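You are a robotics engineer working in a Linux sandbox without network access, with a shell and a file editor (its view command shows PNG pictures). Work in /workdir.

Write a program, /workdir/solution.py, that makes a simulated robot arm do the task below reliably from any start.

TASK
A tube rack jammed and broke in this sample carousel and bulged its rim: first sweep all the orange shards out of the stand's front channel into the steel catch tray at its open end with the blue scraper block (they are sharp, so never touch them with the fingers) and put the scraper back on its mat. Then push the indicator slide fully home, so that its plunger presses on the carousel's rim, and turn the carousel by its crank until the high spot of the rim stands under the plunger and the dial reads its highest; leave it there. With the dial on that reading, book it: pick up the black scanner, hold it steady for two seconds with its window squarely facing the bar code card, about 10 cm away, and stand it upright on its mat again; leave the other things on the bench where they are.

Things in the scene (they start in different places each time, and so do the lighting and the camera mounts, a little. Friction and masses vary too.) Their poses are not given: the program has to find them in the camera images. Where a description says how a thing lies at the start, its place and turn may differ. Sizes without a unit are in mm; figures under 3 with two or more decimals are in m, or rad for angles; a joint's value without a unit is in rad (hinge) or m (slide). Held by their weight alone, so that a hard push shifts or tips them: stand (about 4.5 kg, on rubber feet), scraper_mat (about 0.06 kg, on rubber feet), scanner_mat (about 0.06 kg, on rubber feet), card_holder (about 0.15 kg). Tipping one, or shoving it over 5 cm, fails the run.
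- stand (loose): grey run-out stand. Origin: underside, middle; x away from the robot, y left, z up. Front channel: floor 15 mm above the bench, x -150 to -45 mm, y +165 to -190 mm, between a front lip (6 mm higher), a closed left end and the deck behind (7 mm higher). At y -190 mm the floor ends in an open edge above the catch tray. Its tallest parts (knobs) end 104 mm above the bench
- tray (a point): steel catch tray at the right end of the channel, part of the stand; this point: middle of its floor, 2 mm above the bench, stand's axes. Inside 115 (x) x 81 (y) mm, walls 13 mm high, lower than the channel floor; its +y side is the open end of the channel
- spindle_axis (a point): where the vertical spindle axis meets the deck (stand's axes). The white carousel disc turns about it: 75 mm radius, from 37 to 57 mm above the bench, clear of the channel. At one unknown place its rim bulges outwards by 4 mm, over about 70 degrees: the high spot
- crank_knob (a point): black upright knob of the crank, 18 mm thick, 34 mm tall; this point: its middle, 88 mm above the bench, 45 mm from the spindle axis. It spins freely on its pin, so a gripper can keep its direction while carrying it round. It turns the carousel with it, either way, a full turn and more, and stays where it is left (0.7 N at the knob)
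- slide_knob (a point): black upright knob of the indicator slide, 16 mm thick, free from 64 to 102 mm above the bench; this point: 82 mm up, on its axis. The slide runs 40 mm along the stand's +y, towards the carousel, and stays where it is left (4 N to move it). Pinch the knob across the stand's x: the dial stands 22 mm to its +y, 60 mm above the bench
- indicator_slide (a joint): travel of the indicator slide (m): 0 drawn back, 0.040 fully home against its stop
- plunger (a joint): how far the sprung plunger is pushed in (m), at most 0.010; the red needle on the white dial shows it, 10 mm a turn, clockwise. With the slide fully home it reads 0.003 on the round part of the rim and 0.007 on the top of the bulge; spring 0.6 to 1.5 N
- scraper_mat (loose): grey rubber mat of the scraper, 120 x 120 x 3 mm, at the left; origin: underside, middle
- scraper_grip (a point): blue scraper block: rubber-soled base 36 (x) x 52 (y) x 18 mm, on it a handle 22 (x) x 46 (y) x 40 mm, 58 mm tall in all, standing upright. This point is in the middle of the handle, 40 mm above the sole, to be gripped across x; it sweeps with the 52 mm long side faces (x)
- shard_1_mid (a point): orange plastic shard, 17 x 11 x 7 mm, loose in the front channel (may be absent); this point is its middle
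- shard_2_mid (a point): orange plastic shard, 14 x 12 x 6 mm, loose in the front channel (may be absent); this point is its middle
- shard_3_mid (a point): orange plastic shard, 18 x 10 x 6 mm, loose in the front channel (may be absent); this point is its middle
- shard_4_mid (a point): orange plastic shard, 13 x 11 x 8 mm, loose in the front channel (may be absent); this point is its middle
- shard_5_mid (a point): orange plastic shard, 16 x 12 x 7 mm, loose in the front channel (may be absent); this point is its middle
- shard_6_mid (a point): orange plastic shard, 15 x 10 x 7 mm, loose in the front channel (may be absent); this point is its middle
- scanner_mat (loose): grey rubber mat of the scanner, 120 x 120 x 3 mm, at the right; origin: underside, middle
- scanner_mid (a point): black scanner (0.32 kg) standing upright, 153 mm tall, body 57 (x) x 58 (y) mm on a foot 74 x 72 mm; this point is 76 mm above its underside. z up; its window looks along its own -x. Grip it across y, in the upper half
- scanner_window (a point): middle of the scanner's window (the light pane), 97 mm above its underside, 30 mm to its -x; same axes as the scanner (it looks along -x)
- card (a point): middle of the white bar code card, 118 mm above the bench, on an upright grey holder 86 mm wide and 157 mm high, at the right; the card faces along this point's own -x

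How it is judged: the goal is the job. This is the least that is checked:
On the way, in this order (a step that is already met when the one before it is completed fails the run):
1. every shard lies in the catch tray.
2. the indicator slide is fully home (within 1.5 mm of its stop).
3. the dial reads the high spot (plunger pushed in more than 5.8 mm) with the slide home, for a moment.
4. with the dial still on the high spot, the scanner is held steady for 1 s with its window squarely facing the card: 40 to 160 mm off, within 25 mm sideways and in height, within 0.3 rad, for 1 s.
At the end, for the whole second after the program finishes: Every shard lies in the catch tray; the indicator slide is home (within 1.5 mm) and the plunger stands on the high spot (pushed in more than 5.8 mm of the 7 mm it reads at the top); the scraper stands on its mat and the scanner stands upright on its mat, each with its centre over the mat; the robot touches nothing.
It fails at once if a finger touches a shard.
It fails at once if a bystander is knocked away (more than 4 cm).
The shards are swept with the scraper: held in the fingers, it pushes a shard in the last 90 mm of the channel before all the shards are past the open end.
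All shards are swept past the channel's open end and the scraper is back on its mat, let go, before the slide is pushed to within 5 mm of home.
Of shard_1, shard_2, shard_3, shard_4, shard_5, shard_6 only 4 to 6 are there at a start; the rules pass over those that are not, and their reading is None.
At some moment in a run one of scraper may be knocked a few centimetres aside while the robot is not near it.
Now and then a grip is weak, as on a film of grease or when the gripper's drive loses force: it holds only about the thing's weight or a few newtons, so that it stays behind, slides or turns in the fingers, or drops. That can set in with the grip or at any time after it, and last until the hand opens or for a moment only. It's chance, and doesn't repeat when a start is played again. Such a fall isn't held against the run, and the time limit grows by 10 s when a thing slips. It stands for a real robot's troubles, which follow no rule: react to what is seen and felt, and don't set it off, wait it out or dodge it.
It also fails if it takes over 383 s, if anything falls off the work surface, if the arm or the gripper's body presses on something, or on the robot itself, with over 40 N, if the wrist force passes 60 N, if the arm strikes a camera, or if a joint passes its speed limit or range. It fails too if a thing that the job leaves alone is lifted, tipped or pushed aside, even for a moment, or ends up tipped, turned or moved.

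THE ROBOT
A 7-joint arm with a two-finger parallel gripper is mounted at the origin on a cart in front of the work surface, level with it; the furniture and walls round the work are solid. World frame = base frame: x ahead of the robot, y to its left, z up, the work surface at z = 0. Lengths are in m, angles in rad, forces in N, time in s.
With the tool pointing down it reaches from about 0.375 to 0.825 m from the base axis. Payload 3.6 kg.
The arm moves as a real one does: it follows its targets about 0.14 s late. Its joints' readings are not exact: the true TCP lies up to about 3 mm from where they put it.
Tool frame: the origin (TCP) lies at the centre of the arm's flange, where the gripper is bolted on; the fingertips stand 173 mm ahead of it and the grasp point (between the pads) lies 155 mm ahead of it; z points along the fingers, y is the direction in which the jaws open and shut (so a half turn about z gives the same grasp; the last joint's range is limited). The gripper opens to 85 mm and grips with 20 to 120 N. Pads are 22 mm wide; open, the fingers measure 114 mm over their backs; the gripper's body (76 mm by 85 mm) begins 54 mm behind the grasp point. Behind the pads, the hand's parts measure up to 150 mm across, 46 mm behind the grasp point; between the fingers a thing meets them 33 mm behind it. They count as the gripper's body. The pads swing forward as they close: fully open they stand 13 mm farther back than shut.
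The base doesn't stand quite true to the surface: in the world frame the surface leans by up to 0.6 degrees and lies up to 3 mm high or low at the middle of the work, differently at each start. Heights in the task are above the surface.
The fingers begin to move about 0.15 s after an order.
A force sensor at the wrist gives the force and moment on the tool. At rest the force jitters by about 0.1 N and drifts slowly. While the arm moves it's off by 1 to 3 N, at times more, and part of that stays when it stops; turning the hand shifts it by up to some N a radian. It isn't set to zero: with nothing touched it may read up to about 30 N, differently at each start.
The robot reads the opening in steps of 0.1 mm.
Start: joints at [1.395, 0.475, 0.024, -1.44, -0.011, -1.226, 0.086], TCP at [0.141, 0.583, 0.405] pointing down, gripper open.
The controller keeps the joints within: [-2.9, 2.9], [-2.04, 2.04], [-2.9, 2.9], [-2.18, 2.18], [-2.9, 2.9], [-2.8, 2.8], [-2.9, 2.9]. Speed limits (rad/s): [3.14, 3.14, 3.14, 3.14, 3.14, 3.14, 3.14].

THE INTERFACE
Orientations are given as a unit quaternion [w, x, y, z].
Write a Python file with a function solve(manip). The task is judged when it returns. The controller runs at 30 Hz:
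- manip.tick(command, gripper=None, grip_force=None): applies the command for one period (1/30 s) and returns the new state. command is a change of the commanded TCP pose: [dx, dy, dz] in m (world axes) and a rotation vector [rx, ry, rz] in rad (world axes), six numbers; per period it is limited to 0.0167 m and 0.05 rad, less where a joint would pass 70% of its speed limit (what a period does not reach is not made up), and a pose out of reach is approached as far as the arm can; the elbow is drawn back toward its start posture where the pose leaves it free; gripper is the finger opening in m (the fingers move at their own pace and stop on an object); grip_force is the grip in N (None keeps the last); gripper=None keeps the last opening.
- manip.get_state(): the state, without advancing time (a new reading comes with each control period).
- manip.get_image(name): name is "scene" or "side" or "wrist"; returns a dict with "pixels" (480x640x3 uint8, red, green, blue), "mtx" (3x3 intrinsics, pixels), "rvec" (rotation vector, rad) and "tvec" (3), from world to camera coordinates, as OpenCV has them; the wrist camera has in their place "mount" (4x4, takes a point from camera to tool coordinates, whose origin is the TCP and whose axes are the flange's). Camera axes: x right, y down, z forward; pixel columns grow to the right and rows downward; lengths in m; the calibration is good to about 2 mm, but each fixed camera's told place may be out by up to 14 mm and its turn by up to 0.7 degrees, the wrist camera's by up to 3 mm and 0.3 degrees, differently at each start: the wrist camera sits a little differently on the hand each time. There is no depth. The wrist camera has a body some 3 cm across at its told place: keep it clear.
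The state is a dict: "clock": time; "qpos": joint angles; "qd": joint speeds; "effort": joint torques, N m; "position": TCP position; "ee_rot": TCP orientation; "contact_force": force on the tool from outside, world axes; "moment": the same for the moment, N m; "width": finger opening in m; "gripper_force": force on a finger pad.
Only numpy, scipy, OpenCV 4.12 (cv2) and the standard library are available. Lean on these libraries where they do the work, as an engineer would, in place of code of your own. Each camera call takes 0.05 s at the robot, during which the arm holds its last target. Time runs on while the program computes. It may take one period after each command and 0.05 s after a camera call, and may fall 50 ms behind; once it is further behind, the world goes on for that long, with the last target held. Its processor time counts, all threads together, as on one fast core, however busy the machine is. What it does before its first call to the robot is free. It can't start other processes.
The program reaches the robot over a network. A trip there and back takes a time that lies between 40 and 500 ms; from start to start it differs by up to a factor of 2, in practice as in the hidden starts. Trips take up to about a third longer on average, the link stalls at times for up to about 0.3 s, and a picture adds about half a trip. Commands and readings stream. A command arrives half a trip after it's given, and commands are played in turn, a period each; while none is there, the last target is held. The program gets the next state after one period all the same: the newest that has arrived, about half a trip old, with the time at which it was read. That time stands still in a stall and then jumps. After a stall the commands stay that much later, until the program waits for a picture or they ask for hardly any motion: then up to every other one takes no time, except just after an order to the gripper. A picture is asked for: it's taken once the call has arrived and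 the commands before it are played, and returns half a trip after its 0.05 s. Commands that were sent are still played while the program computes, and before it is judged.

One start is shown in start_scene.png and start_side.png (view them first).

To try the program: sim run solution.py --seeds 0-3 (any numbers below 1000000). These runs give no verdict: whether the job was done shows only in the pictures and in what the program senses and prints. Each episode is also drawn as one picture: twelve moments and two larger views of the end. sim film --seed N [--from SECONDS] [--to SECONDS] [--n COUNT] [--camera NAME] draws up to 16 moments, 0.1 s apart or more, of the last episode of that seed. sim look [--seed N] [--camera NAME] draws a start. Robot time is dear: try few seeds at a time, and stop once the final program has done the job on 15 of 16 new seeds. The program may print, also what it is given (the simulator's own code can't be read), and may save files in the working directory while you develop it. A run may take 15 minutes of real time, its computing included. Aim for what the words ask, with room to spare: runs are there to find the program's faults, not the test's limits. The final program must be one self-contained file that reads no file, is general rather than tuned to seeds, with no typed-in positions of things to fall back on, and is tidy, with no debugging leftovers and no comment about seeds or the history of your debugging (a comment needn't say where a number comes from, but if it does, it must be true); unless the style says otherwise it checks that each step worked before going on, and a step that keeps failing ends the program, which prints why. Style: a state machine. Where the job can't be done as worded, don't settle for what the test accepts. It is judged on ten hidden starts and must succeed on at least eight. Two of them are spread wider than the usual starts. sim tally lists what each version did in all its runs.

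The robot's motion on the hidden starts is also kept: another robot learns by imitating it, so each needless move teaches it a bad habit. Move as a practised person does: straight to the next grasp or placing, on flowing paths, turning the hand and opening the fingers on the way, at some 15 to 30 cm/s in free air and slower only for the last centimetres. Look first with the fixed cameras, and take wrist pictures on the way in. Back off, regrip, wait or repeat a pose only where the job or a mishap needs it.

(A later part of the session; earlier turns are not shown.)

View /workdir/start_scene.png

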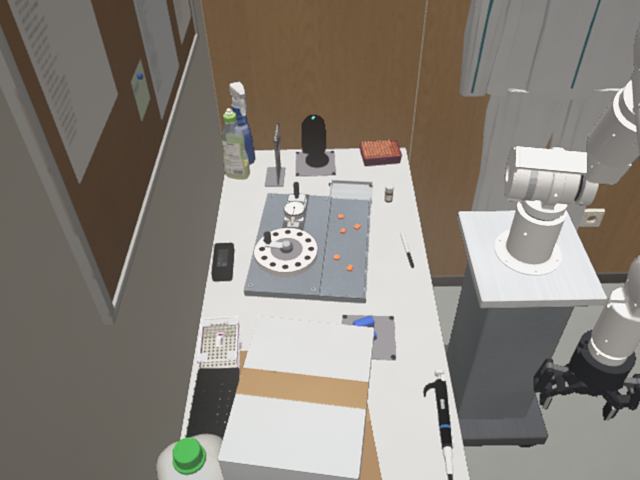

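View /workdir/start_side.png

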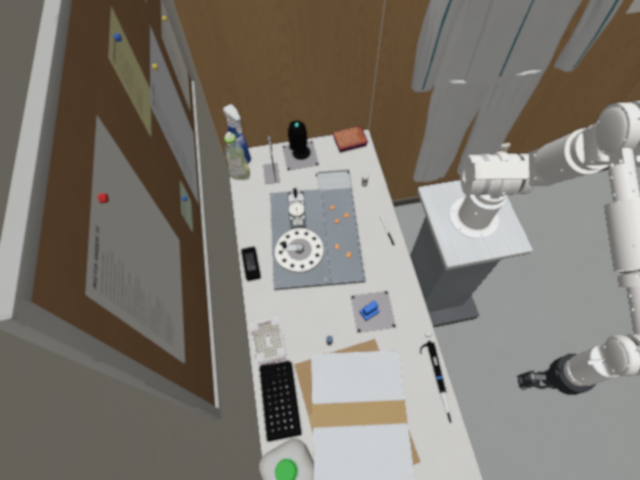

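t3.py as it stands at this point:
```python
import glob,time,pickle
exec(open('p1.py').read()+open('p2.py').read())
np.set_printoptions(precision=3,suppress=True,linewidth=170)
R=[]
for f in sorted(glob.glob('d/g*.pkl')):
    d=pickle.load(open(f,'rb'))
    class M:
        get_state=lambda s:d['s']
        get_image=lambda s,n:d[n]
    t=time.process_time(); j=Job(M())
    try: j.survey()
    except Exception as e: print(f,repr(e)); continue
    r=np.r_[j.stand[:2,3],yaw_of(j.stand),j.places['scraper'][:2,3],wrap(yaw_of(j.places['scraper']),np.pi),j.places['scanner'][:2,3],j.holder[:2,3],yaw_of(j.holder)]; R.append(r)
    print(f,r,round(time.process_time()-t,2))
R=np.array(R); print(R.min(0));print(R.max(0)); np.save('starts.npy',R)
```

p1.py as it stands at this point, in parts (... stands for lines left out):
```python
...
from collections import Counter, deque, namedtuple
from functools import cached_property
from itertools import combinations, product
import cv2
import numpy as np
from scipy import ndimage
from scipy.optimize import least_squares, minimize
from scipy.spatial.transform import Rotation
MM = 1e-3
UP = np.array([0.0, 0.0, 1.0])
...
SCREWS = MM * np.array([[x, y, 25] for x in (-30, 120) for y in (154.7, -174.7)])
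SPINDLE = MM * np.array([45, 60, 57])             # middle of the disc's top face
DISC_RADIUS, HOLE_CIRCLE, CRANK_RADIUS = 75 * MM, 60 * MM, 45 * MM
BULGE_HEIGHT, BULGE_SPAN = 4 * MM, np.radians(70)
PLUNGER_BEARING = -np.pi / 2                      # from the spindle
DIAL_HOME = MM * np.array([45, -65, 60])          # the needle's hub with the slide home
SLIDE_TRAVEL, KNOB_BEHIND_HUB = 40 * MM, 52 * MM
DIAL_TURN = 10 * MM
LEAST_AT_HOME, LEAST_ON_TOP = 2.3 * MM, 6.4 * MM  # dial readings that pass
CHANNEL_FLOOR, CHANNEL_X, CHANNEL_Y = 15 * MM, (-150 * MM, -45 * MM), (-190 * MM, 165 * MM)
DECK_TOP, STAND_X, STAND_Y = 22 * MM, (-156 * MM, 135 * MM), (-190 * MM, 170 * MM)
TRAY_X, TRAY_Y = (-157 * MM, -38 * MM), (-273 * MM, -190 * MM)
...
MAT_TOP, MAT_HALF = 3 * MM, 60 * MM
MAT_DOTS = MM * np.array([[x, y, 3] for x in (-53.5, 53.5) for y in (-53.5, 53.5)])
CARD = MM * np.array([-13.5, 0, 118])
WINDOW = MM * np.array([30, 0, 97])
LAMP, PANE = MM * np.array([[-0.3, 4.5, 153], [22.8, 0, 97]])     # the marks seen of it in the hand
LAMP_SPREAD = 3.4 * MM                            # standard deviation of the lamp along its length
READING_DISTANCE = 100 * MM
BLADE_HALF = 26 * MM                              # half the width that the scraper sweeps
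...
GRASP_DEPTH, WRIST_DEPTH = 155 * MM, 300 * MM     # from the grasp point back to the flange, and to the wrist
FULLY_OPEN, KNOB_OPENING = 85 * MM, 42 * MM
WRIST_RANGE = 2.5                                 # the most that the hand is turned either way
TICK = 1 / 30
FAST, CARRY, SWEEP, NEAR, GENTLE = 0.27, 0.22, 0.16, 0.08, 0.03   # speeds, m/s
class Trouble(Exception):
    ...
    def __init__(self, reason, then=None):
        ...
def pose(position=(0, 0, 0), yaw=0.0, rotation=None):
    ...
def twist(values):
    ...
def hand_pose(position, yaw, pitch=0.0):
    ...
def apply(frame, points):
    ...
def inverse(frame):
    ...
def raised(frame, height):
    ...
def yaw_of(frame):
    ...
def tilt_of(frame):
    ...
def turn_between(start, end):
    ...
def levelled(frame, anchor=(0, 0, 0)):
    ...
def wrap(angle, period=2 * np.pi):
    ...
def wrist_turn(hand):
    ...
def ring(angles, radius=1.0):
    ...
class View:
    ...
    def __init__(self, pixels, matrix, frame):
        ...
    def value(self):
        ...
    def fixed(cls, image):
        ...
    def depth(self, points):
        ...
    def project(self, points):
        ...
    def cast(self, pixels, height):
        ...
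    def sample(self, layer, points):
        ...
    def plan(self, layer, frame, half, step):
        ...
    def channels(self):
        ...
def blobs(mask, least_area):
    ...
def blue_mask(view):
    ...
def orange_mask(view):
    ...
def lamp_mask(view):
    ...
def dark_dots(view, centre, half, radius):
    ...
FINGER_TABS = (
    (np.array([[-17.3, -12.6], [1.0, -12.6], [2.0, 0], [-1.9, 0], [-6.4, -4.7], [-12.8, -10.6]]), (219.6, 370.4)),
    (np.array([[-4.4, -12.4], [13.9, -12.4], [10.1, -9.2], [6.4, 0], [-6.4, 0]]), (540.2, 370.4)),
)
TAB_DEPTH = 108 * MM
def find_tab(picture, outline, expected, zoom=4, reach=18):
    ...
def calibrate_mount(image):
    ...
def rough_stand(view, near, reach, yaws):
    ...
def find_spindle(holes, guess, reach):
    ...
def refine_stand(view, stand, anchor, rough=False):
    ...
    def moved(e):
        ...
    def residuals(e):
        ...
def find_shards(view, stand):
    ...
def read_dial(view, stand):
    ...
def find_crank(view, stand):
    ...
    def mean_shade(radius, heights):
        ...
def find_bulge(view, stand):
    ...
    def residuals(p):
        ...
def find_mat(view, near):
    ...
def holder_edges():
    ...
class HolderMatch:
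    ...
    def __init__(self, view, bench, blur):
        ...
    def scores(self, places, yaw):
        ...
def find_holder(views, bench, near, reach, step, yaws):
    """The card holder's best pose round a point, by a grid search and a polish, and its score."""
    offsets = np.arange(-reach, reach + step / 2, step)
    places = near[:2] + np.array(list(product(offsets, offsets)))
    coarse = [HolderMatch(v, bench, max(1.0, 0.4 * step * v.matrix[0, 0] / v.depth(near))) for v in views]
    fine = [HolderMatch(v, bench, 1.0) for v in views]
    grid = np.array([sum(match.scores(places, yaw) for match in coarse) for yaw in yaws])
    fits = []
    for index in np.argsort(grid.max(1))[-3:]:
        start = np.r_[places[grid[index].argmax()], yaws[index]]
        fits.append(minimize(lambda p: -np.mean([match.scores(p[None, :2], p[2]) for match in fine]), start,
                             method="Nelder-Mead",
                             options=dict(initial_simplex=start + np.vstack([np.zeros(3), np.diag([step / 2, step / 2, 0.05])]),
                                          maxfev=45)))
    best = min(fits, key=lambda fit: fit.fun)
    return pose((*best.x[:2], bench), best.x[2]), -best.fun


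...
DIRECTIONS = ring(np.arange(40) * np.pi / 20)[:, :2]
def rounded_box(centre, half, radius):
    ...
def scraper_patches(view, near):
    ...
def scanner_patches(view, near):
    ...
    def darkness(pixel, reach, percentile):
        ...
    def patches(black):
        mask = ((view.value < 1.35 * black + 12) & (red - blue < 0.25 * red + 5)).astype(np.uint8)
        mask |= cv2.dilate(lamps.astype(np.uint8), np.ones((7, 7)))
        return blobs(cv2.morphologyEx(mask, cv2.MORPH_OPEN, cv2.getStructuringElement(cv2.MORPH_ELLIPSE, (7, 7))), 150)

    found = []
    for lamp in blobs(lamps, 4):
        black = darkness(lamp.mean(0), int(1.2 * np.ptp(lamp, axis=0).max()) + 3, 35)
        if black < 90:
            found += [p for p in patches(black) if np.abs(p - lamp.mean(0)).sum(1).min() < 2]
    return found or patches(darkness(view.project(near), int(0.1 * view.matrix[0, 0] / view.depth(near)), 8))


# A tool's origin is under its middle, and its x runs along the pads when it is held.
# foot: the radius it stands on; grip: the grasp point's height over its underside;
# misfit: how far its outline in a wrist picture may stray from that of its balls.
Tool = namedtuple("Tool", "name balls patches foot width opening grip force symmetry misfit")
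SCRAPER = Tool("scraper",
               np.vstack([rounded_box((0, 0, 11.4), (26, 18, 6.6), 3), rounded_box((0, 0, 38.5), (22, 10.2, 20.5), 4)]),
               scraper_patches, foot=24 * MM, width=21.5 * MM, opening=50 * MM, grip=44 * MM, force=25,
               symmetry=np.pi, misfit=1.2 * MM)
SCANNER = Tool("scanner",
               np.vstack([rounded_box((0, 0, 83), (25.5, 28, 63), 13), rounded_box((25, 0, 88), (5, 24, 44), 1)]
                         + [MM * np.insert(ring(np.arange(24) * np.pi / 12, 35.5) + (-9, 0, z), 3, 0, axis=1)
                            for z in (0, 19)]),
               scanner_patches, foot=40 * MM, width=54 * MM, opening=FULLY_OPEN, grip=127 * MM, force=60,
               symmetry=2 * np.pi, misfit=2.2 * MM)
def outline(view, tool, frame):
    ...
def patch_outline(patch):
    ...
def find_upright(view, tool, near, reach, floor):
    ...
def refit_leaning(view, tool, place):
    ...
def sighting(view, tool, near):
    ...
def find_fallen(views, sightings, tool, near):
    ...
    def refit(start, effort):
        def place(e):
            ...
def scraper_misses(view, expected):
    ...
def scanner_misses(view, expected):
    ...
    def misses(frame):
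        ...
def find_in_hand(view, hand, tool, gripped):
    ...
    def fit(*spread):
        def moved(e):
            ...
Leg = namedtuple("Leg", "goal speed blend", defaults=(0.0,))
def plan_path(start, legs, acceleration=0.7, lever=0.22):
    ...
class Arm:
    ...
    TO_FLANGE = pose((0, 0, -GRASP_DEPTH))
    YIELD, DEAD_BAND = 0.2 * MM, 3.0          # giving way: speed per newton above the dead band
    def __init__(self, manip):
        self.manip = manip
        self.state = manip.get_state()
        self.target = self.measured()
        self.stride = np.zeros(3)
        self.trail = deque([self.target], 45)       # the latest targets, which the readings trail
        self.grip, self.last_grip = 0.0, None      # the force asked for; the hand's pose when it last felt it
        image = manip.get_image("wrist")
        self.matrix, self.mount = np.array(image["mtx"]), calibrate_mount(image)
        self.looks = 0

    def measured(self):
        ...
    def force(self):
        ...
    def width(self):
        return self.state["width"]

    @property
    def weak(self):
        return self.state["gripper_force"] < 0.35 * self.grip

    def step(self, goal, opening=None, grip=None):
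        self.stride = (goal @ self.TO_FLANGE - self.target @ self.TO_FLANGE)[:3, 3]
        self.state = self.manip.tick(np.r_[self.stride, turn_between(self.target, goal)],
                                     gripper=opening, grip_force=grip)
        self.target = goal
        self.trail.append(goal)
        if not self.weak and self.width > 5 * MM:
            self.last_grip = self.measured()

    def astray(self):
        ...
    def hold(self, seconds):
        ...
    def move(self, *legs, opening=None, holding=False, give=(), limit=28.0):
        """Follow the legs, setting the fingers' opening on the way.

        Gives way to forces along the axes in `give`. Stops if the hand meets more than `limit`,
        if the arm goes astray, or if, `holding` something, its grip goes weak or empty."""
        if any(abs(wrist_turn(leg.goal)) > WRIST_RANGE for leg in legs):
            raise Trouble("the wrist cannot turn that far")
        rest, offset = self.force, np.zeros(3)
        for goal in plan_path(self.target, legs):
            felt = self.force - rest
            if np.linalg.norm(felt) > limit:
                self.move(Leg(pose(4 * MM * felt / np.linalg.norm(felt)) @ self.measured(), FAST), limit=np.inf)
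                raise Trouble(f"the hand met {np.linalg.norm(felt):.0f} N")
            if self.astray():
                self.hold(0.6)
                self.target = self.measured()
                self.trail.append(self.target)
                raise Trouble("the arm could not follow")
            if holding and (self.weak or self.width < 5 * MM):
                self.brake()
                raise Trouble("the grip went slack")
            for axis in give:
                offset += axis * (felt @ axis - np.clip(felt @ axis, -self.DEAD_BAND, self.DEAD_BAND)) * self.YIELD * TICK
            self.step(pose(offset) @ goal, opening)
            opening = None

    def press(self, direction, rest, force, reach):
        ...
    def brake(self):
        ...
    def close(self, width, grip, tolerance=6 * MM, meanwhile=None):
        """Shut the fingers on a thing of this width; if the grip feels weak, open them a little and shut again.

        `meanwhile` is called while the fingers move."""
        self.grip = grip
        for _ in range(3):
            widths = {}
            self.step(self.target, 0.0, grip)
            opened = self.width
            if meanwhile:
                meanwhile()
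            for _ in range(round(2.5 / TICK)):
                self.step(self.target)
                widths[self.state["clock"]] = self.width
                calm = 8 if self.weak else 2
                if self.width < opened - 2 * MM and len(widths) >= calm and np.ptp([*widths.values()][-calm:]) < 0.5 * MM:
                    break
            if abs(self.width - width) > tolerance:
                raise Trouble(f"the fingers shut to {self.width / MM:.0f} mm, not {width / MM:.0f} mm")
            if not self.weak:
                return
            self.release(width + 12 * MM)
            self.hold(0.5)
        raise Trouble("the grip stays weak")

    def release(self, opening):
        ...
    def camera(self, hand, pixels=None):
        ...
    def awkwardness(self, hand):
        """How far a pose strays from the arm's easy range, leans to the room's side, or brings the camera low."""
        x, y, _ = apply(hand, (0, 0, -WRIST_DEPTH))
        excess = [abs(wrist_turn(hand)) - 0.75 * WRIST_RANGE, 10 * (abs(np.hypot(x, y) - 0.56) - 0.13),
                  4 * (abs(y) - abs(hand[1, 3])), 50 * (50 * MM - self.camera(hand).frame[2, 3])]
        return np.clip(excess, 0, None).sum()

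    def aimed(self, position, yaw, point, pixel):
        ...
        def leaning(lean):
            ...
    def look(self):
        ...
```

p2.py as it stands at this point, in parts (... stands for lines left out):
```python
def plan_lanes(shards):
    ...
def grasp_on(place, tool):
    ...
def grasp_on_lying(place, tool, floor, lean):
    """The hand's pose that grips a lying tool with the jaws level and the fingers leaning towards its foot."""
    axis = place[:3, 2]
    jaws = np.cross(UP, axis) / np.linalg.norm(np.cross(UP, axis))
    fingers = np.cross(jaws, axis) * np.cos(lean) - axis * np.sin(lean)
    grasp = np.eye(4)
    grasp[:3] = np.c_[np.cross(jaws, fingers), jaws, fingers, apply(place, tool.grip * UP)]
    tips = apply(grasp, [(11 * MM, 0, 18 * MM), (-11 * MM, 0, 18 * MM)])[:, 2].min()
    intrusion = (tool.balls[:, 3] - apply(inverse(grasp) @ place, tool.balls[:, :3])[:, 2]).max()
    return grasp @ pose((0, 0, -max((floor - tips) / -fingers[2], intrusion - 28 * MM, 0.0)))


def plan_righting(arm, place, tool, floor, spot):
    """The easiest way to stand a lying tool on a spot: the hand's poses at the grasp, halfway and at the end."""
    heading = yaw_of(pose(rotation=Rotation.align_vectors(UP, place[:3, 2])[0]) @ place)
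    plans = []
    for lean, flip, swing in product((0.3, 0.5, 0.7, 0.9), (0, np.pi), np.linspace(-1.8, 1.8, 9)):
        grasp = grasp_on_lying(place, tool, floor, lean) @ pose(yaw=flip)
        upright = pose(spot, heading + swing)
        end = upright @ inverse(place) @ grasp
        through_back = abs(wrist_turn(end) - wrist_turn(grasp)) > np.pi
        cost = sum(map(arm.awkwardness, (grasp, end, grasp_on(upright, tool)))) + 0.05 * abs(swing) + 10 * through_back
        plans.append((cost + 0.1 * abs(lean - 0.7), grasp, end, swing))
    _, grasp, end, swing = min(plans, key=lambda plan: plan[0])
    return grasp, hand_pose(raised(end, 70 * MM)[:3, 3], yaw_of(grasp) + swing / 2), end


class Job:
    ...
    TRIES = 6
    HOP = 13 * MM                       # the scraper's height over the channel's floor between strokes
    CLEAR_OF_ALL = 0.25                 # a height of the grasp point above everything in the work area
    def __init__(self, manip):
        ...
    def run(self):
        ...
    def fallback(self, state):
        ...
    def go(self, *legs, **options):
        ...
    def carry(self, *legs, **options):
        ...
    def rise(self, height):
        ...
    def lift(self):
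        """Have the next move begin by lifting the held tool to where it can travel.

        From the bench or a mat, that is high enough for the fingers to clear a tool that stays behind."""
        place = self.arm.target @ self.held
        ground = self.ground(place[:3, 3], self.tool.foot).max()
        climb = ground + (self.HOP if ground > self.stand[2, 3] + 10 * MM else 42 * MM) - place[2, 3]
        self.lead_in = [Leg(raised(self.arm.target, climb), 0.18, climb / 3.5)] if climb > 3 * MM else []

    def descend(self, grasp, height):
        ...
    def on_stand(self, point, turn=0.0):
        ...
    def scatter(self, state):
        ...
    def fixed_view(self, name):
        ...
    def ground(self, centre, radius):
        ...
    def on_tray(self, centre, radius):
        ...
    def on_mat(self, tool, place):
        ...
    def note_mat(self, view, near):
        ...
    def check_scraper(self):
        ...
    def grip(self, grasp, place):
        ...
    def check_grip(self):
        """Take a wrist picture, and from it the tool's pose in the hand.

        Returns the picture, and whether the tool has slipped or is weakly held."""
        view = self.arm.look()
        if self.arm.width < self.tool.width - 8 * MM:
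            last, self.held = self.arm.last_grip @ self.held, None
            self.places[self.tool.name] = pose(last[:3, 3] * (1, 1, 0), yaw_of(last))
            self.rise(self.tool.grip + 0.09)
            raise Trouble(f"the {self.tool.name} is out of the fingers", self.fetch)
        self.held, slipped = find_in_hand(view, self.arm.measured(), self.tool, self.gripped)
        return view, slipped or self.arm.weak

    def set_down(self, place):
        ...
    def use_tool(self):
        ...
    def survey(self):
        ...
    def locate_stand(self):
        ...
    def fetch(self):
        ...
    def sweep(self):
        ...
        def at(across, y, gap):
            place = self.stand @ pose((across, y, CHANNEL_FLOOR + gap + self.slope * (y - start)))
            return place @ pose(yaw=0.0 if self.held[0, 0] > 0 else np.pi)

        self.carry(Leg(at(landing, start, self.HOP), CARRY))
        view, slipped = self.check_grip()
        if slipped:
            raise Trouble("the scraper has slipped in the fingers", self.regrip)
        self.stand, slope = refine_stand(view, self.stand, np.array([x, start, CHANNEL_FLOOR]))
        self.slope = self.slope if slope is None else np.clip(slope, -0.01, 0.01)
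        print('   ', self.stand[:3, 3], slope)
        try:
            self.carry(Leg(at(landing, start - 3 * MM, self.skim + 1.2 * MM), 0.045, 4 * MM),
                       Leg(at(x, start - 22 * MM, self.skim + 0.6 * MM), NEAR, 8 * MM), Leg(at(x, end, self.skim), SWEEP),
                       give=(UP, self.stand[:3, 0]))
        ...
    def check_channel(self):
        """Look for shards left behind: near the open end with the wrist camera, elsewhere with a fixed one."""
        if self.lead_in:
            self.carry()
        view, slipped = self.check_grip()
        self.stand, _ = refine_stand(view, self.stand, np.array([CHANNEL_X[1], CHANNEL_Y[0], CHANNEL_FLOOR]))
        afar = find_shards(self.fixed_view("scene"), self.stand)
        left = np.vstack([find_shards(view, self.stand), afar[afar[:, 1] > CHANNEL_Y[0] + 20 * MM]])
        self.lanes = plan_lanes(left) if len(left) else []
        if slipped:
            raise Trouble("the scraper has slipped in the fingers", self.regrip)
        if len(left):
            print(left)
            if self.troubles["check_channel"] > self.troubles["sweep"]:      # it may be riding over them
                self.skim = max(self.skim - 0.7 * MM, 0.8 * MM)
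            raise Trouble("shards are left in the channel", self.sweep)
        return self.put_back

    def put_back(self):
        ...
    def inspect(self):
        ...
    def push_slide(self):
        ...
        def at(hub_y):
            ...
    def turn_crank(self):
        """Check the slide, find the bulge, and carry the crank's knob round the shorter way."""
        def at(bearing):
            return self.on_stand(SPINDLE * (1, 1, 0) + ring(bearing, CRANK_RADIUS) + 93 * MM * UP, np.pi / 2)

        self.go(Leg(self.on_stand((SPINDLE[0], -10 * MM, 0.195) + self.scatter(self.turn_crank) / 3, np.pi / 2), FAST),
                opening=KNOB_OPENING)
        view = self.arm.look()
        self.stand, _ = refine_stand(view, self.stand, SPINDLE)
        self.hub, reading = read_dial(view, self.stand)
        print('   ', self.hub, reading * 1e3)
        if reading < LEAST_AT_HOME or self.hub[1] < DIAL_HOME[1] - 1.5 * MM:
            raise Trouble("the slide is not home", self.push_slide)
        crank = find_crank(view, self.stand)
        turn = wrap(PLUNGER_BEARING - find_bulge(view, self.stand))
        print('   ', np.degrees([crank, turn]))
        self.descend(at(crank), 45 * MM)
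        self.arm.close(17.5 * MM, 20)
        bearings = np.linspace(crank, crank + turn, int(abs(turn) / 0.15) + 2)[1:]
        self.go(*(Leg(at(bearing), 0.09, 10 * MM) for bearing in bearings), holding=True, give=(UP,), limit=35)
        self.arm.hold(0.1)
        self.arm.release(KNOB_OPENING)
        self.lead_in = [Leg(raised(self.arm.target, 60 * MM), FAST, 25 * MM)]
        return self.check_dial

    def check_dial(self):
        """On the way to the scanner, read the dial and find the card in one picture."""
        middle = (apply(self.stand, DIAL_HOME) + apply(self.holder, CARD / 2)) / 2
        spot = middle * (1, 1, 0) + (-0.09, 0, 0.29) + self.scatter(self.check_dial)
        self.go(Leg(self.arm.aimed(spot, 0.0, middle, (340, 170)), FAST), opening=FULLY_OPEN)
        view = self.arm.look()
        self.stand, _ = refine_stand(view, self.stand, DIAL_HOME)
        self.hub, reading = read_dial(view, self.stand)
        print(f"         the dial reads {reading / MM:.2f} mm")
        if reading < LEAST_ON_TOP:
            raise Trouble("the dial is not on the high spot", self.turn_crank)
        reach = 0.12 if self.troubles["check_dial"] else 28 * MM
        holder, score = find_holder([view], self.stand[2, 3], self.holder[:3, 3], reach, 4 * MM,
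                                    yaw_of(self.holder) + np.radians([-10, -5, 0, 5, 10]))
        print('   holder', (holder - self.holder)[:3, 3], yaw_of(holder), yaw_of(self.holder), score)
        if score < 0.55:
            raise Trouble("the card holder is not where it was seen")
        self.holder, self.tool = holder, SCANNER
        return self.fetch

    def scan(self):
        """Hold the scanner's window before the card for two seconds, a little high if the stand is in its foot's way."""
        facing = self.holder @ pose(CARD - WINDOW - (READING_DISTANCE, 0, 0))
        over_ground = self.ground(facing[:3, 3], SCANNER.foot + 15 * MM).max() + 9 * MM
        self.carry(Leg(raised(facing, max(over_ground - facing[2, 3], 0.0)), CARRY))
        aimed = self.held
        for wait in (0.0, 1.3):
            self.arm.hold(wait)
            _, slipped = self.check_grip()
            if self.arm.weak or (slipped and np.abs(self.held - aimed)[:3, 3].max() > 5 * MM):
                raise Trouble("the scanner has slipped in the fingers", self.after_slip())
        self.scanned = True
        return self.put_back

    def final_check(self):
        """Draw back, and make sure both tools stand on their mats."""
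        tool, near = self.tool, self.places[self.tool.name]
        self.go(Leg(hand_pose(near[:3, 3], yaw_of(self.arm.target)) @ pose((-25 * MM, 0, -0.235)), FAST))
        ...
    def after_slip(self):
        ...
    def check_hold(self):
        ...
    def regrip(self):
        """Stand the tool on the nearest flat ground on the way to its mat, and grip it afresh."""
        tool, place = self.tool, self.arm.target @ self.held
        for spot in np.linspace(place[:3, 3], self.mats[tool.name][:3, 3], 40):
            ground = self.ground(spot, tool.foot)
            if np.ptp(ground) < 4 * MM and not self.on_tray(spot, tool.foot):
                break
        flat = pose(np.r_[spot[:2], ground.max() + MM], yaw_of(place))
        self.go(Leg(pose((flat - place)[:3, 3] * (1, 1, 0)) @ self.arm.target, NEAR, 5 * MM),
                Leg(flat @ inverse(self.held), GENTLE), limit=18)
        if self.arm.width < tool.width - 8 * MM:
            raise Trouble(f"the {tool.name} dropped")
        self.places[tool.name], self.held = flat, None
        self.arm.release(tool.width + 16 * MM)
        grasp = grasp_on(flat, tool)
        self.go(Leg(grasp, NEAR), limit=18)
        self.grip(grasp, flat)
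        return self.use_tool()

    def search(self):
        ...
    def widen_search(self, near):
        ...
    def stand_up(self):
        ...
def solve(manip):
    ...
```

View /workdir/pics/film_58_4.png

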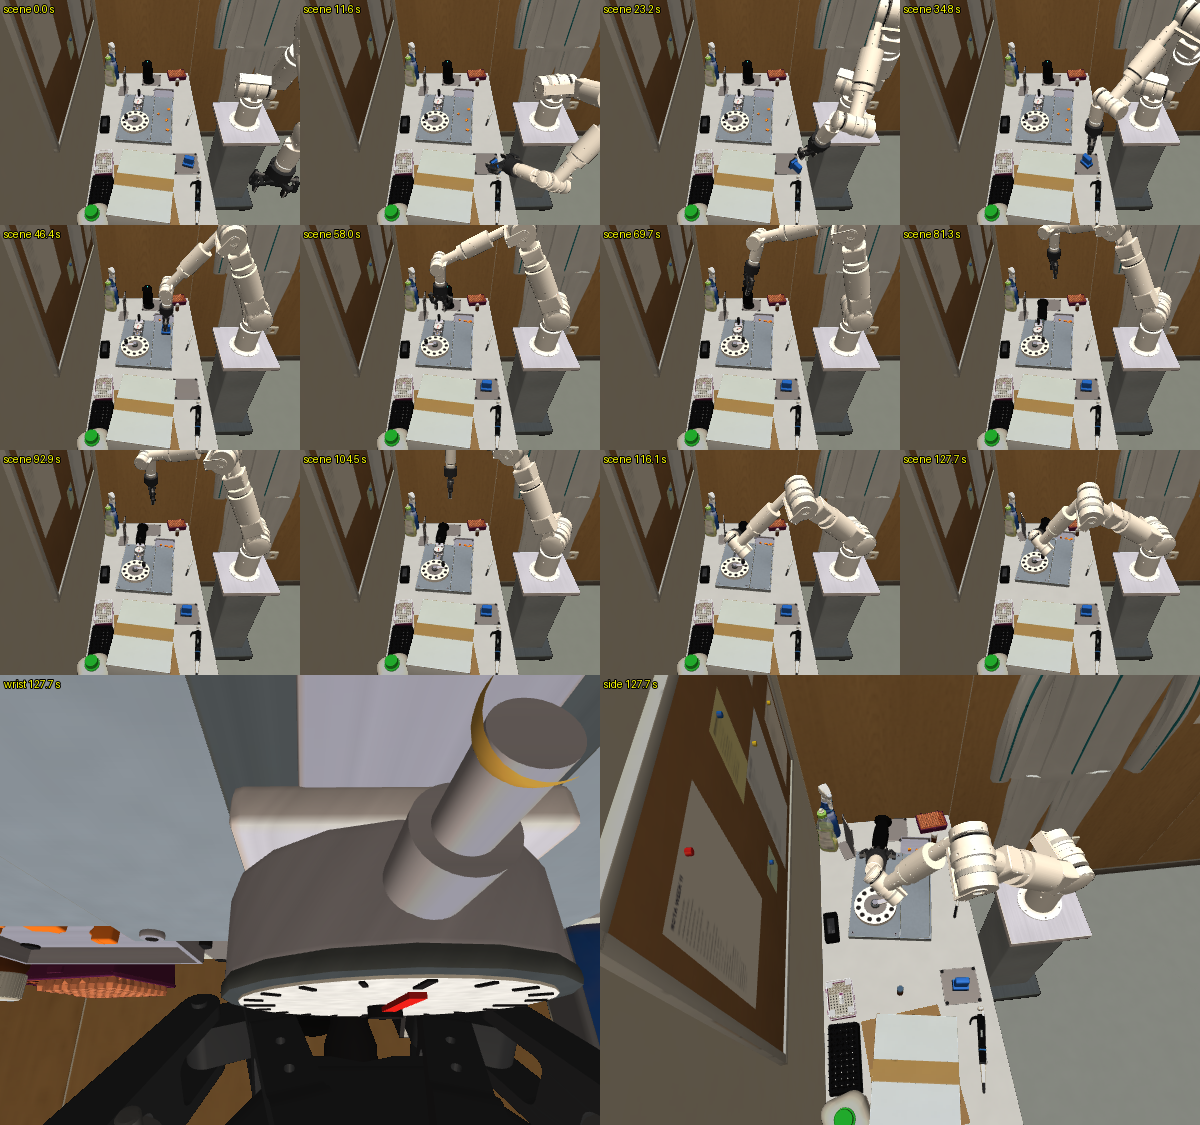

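```bash
cd /workdir && cp p1.py p1_dbg.py && cp p2.py p2_dbg.py && python3 - <<'E'
import re
s=open('p1.py').read()
s=s.replace("50 * (50 * MM - self.camera(hand).frame[2, 3])","20 * (0.12 - self.camera(hand).frame[2, 3])")
s=re.sub(r"\n *print\('   [^\n]*","",s)
open('p1.py','w').write(s)
s=open('p2.py').read()
s=s.replace("product((0.3, 0.5, 0.7, 0.9)","product((0.3, 0.5, 0.7)").replace("0.1 * abs(lean - 0.7)","0.1 * abs(lean - 0.5)")
s=s.replace("fingers, apply(place, tool.grip * UP)]","fingers, apply(place, 0.88 * tool.grip * UP)]")
s=s.replace("        print('   ', self.hub, reading * 1e3)\n",'        print(f"         the dial reads {reading / MM:.2f} mm")\n')
s=re.sub(r"\n *print\('   [^\n]*","",s).replace("            print(left)\n","")
s=s.replace('''        aimed = self.held
        for wait in (0.0, 1.3):
            self.arm.hold(wait)
            _, slipped = self.check_grip()
            if self.arm.weak or (slipped and np.abs(self.held - aimed)[:3, 3].max() > 5 * MM):
                raise Trouble("the scanner has slipped in the fingers", self.after_slip())
''','''        aimed = self.held

        def check_aim():
            _, slipped = self.check_grip()
            if self.arm.weak or (slipped and np.abs(self.held - aimed)[:3, 3].max() > 5 * MM):
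                raise Trouble("the scanner has slipped in the fingers", self.after_slip())

        check_aim()
        until = self.arm.state["clock"] + 1.75              # the two pictures fill the rest of the time
        while self.arm.state["clock"] < until:
            self.arm.hold(TICK)
        check_aim()
''')
open('p2.py','w').write(s)
E
cat p1.py p2.py > solution.py; awk 'length>120{print FILENAME":"FNR": "$0}' p1.py p2.py; grep -n "print" solution.py; python3 - <<'E'
import ast,re
s=open('/workdir/solution.py').read(); t=ast.parse(s)
names=set()
for n in ast.walk(t):
    if isinstance(n,(ast.FunctionDef,ast.ClassDef)): names.add(n.name)
    if isinstance(n,ast.Name) and isinstance(n.ctx,ast.Store): names.add(n.id)
    if isinstance(n,ast.alias): names.add(n.asname or n.name)
    if isinstance(n,ast.Attribute) and isinstance(n.ctx,ast.Store): names.add(n.attr)
print([n for n in names if len(re.findall(r'\b'+n+r'\b',s))<2])
E
python3 -m pyflakes solution.py 2>&1 | head
```

```text
p1.py:468:                              options=dict(initial_simplex=start + np.vstack([np.zeros(3), np.diag([step / 2, step / 2, 0.05])]),
p1.py:558:     seen = patch_outline(min(tool.patches(view, middle), key=lambda p: np.linalg.norm(p.mean(0) - view.project(middle))))
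p1.py:615:              if b.min() > 0 and (b.max(0) < (139, 149)).all() and abs(b[:, 0].mean() - 70) < 15 and np.ptp(b[:, 0]) > 55]
p1.py:640:     loose, slip, loose_cost = fit(*((10 * MM, 1.5 * MM, 15 * MM, 0.15) if tool is SCRAPER else (1.5 * MM, 1.5 * MM, 15 * MM, 0.05)))
p1.py:641:     slipped = abs(shift[0]) > 6 * MM or (firm_cost > loose_cost + 2.5 and (abs(slip[2]) > 3.5 * MM or abs(slip[3]) > 0.09))
p1.py:760:                 offset += axis * (felt @ axis - np.clip(felt @ axis, -self.DEAD_BAND, self.DEAD_BAND)) * self.YIELD * TICK
p1.py:791:                 if self.width < opened - 2 * MM and len(widths) >= calm and np.ptp([*widths.values()][-calm:]) < 0.5 * MM:
p2.py:258:         self.go(Leg(hand_pose(np.r_[near[:2, 3], floor], wrap(yaw_of(near), tool.symmetry)) @ inverse(pose(back_off)), FAST),
p2.py:268:                 place, misfit = find_upright(view, tool, place[:3, 3], 0.13, (under.min() + under.max()) / 2 if leaning else under[0])
p2.py:298:                        Leg(at(x, start - 22 * MM, self.skim + 0.6 * MM), NEAR, 8 * MM), Leg(at(x, end, self.skim), SWEEP),
p2.py:341:         self.go(Leg(self.arm.aimed(spot, yaw_of(self.stand) + 0.15, apply(self.stand, (0, -0.04, DECK_TOP)), (335, 165)),
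p2.py:414:         """Hold the scanner's window before the card for two seconds, a little high if the stand is in its foot's way."""
p2.py:537:                 Leg(raised(end, 60 * MM), 0.15, 20 * MM), Leg(raised(end, 12 * MM), NEAR), Leg(end, GENTLE), holding=True)
576:    footprint = views[0].cast(sightings[0][::7], near[2])
577:    lengthwise = np.linalg.eigh(np.cov(footprint[:, :2].T))[1][:, 1]
590:    fits = [refit(pose(footprint.mean(0), rotation=Rotation.from_euler("ZYZ", turn)), 8) for turn in turns]
911:            print(f"{self.arm.state['clock']:5.1f} s  {state.__name__}")
915:                print(f"         {trouble}")
918:                    print(f"Giving up: {state.__name__} failed {self.TRIES} times, last because {trouble}.")
924:        print("Done: shards in the tray, dial on the high spot, card scanned, tools on their mats.")
1215:        print(f"         the dial reads {reading / MM:.2f} mm")
1237:        print(f"         the dial reads {reading / MM:.2f} mm")
['solve']
```

```bash
cd /workdir && python3 - <<'E'
def rep(s,a,b):
    assert s.count(a)==1,(a,s.count(a)); return s.replace(a,b)
s=open('p1.py').read()
s=rep(s,'''        fits.append(minimize(lambda p: -np.mean([match.scores(p[None, :2], p[2]) for match in fine]), start,
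                             method="Nelder-Mead",
                             options=dict(initial_simplex=start + np.vstack([np.zeros(3), np.diag([step / 2, step / 2, 0.05])]),
                                          maxfev=45)))
''','''        simplex = start + np.vstack([np.zeros(3), np.diag([step / 2, step / 2, 0.05])])
        fits.append(minimize(lambda p: -np.mean([match.scores(p[None, :2], p[2]) for match in fine]), start,
                             method="Nelder-Mead", options=dict(initial_simplex=simplex, maxfev=45)))
''')
s=rep(s,'''    seen = patch_outline(min(tool.patches(view, middle), key=lambda p: np.linalg.norm(p.mean(0) - view.project(middle))))
''','''    pixel = view.project(middle)
    seen = patch_outline(min(tool.patches(view, middle), key=lambda p: np.linalg.norm(p.mean(0) - pixel)))
''')
s=rep(s,'''.all() and abs(b[:, 0].mean() - 70) < 15 and np.ptp''','''.all()
             and abs(b[:, 0].mean() - 70) < 15 and np.ptp''')
s=rep(s,'''    loose, slip, loose_cost = fit(*((10 * MM, 1.5 * MM, 15 * MM, 0.15) if tool is SCRAPER else (1.5 * MM, 1.5 * MM, 15 * MM, 0.05)))
    slipped = abs(shift[0]) > 6 * MM or (firm_cost > loose_cost + 2.5 and (abs(slip[2]) > 3.5 * MM or abs(slip[3]) > 0.09))
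''','''    along, swing = (10 * MM, 0.15) if tool is SCRAPER else (1.5 * MM, 0.05)
    loose, slip, loose_cost = fit(along, 1.5 * MM, 15 * MM, swing)
    sunk_or_swung = firm_cost > loose_cost + 2.5 and (abs(slip[2]) > 3.5 * MM or abs(slip[3]) > 0.09)
    slipped = abs(shift[0]) > 6 * MM or sunk_or_swung
''')
s=rep(s,'''                offset += axis * (felt @ axis - np.clip(felt @ axis, -self.DEAD_BAND, self.DEAD_BAND)) * self.YIELD * TICK
''','''                excess = felt @ axis - np.clip(felt @ axis, -self.DEAD_BAND, self.DEAD_BAND)
                offset += axis * excess * self.YIELD * TICK
''')
s=rep(s,'''                if self.width < opened - 2 * MM and len(widths) >= calm and np.ptp([*widths.values()][-calm:]) < 0.5 * MM:
''','''                latest = [*widths.values()][-calm:]
                if self.width < opened - 2 * MM and len(latest) == calm and np.ptp(latest) < 0.5 * MM:
''')
s=rep(s,'''            if not self.weak:
                return
''','''            if not self.weak:
                self.shut_on = self.width
                return
''')
s=rep(s,'''        self.grip, self.last_grip = 0.0, None      # the force asked for; the hand's pose when it last felt it
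''','''        self.grip, self.shut_on = 0.0, 0.0          # the latest grip's force and width
        self.last_grip = self.target                # the hand's pose when it last felt that grip
''')
s=rep(s,'''    def step(self, goal''','''    @property
    def emptied(self):
        return self.width < self.shut_on - 8 * MM

    def step(self, goal''')
s=rep(s,"if not self.weak and self.width > 5 * MM:","if not (self.weak or self.emptied):")
s=rep(s,"(self.weak or self.width < 5 * MM)","(self.weak or self.emptied)")
s=rep(s,'''# foot: the radius it stands on; grip: the grasp point's height over its underside;
''','''# foot: the radius it stands on; grip: the grasp point's height over its underside;
# lift: how far the hand climbs for the fingertips to clear its top;
''')
s=rep(s,"opening grip force symmetry misfit","opening grip lift force symmetry misfit")
s=rep(s,'''grip=44 * MM, force=25,
               symmetry''','''grip=44 * MM, lift=42 * MM,
               force=25, symmetry''')
s=rep(s,'''grip=127 * MM, force=60,
               symmetry''','''grip=127 * MM, lift=50 * MM,
               force=60, symmetry''')
open('p1.py','w').write(s)
s=open('p2.py').read()
s=rep(s,"else 42 * MM)","else self.tool.lift)")
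s=rep(s,"if self.arm.width < self.tool.width - 8 * MM:","if self.arm.emptied:")
s=rep(s,"if self.arm.width < tool.width - 8 * MM:","if self.arm.emptied:")
s=rep(s,'''        self.go(Leg(hand_pose(np.r_[near[:2, 3], floor], wrap(yaw_of(near), tool.symmetry)) @ inverse(pose(back_off)), FAST),
                opening=tool.opening)
''','''        foot = hand_pose(np.r_[near[:2, 3], floor], wrap(yaw_of(near), tool.symmetry))
        self.go(Leg(foot @ inverse(pose(back_off)), FAST), opening=tool.opening)
''')
s=rep(s,'''                place, misfit = find_upright(view, tool, place[:3, 3], 0.13, (under.min() + under.max()) / 2 if leaning else under[0])
''','''                floor = (under.min() + under.max()) / 2 if leaning else under[0]
                place, misfit = find_upright(view, tool, place[:3, 3], 0.13, floor)
''')
s=rep(s,'''8 * MM), Leg(at(x, end, self.skim), SWEEP),
                       give''','''8 * MM),
                       Leg(at(x, end, self.skim), SWEEP), give''')
s=rep(s,'''        self.go(Leg(self.arm.aimed(spot, yaw_of(self.stand) + 0.15, apply(self.stand, (0, -0.04, DECK_TOP)), (335, 165)),
                    FAST), opening=KNOB_OPENING)
''','''        deck = apply(self.stand, (0, -0.04, DECK_TOP))
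        self.go(Leg(self.arm.aimed(spot, yaw_of(self.stand) + 0.15, deck, (335, 165)), FAST), opening=KNOB_OPENING)
''')
s=rep(s,"Hold the scanner's window before the card for two seconds, a little high if the stand is in its foot's way.","Hold the scanner's window before the card for two seconds, a little high if its foot is over the stand.")
s=rep(s,"Leg(raised(end, 12 * MM), NEAR), Leg(end, GENTLE), holding=True)","Leg(raised(end, 12 * MM), NEAR), Leg(end, GENTLE),\n                holding=True)")
open('p2.py','w').write(s)
E
cat p1.py p2.py > solution.py; awk 'length>120{print FILENAME":"FNR": "$0}' solution.py; python3 t3.py | tail -2; sim run solution.py --seeds 100-103
```

```text
[ 0.528 -0.021 -0.131  0.329  0.249 -0.686  0.494 -0.408  0.643 -0.346 -0.39 ]
[ 0.574  0.065  0.087  0.436  0.359  0.506  0.61  -0.324  0.736 -0.191 -0.029]
seed 100: ran (53.43 s, 0.24 s of it while the program computed)
  peaks (forces smoothed over 0.04 s; joint_speed as a share of its limit): {'wrist_N': 21.21, 'joint_speed': 0.34}
  printed:
      0.0 s  survey
      0.0 s  locate_stand
      4.1 s  fetch
      7.6 s  sweep
     12.5 s  sweep
     17.8 s  check_channel
     18.4 s  put_back
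     22.6 s  inspect
     25.7 s  push_slide
     30.7 s  turn_crank
             the dial reads 2.75 mm
     36.4 s  check_dial
             the dial reads 6.69 mm
     39.5 s  fetch
     43.3 s  scan
     47.6 s  put_back
     50.0 s  final_check
    Done: shards in the tray, dial on the high spot, card scanned, tools on their mats.
seed 101: ran (74.03 s, 0.17 s of it while the program computed)
  peaks (forces smoothed over 0.04 s; joint_speed as a share of its limit): {'wrist_N': 19.29, 'joint_speed': 0.36}
  printed:
      0.0 s  survey
      0.0 s  locate_stand
      4.6 s  fetch
      8.3 s  sweep
     13.4 s  sweep
     19.6 s  check_channel
     20.2 s  put_back
     25.0 s  inspect
     28.3 s  push_slide
             the scraper does not stand on its mat
     32.0 s  fetch
     38.0 s  put_back
     40.9 s  inspect
     44.1 s  push_slide
     49.8 s  turn_crank
             the dial reads 2.75 mm
     55.5 s  check_dial
             the dial reads 6.69 mm
     58.8 s  fetch
     63.0 s  scan
     67.8 s  put_back
     70.4 s  final_check
    Done: shards in the tray, dial on the high spot, card scanned, tools on their mats.
seed 102: ran (59.59 s, 0.17 s of it while the program computed)
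  peaks (forces smoothed over 0.04 s; joint_speed as a share of its limit): {'wrist_N': 19.89, 'joint_speed': 0.35}
  printed:
      0.0 s  survey
      0.0 s  locate_stand
      4.5 s  fetch
      8.2 s  sweep
             the grip went slack
      8.7 s  check_hold
      9.3 s  regrip
     11.0 s  sweep
     15.9 s  sweep
     21.6 s  check_channel
     22.2 s  put_back
     26.6 s  inspect
     29.6 s  push_slide
     35.5 s  turn_crank
             the dial reads 2.75 mm
     41.1 s  check_dial
             the dial reads 6.56 mm
     44.4 s  fetch
     48.7 s  scan
     53.2 s  put_back
     56.0 s  final_check
    Done: shards in the tray, dial on the high spot, card scanned, tools on their mats.
seed 103: stopped at 82.03 s: the force at the wrist passed 60 N (82.03 s, 0.7 s of it while the program computed)
  peaks (forces smoothed over 0.04 s; joint_speed as a share of its limit): {'wrist_N': 60.43, 'joint_speed': 0.43}
  printed:
      0.0 s  survey
      0.0 s  locate_stand
      3.8 s  fetch
      7.2 s  sweep
     12.0 s  sweep
     17.9 s  check_channel
     18.3 s  put_back
     22.4 s  inspect
     25.3 s  push_slide
     31.2 s  turn_crank
             the dial reads 2.75 mm
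     36.8 s  check_dial
             the dial reads 6.69 mm
     39.8 s  fetch
     44.0 s  scan
     48.5 s  put_back
     51.3 s  final_check
             the scraper does not stand on its mat
     52.8 s  fetch
             the scraper is not seen standing there
     57.6 s  search
             the fingers shut to 0 mm, not 22 mm
     66.2 s  search
     70.8 s  stand_up
             the hand met 18 N
     74.7 s  search
     79.2 s  stand_up
seed 100 drawn, picture: /workdir/pics/film_62_100.png
seed 101 drawn, picture: /workdir/pics/film_62_101.png
seed 102 drawn, picture: /workdir/pics/film_62_102.png
seed 103 drawn, picture: /workdir/pics/film_62_103.png
4 run
```

View /workdir/pics/film_62_103.png

```bash
cd /workdir && sim film --seed 103 --from 26 --to 71 --n 16 --camera side; sim film --seed 103 --from 55 --to 71 --n 16 --camera wrist
```

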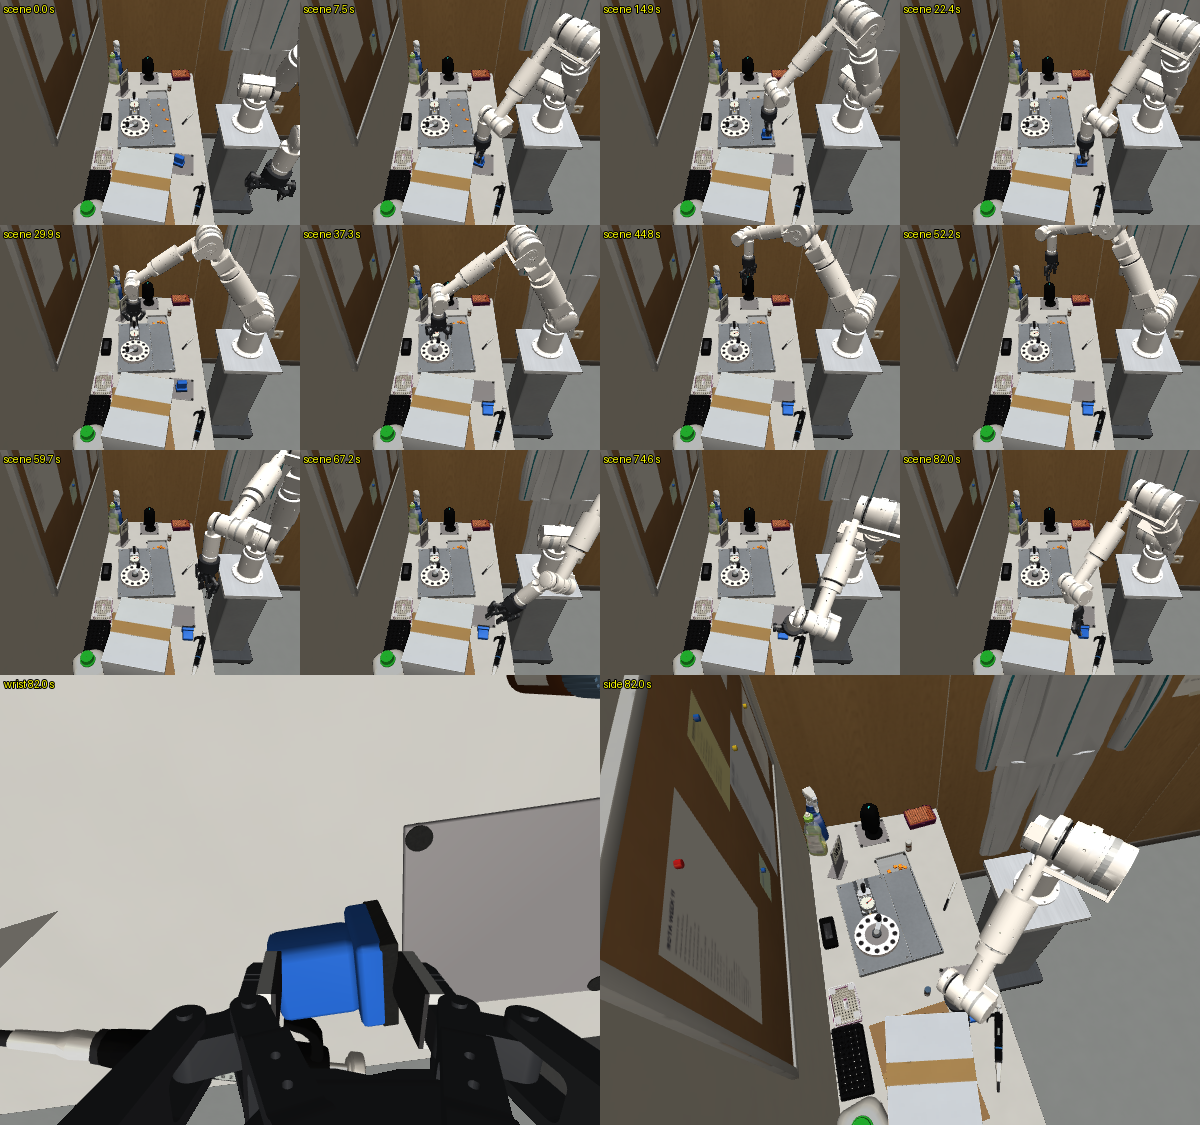

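```text
picture: /workdir/pics/part_4_103.png
picture: /workdir/pics/part_5_103.png
```

View /workdir/pics/part_4_103.png

View /workdir/pics/part_5_103.png

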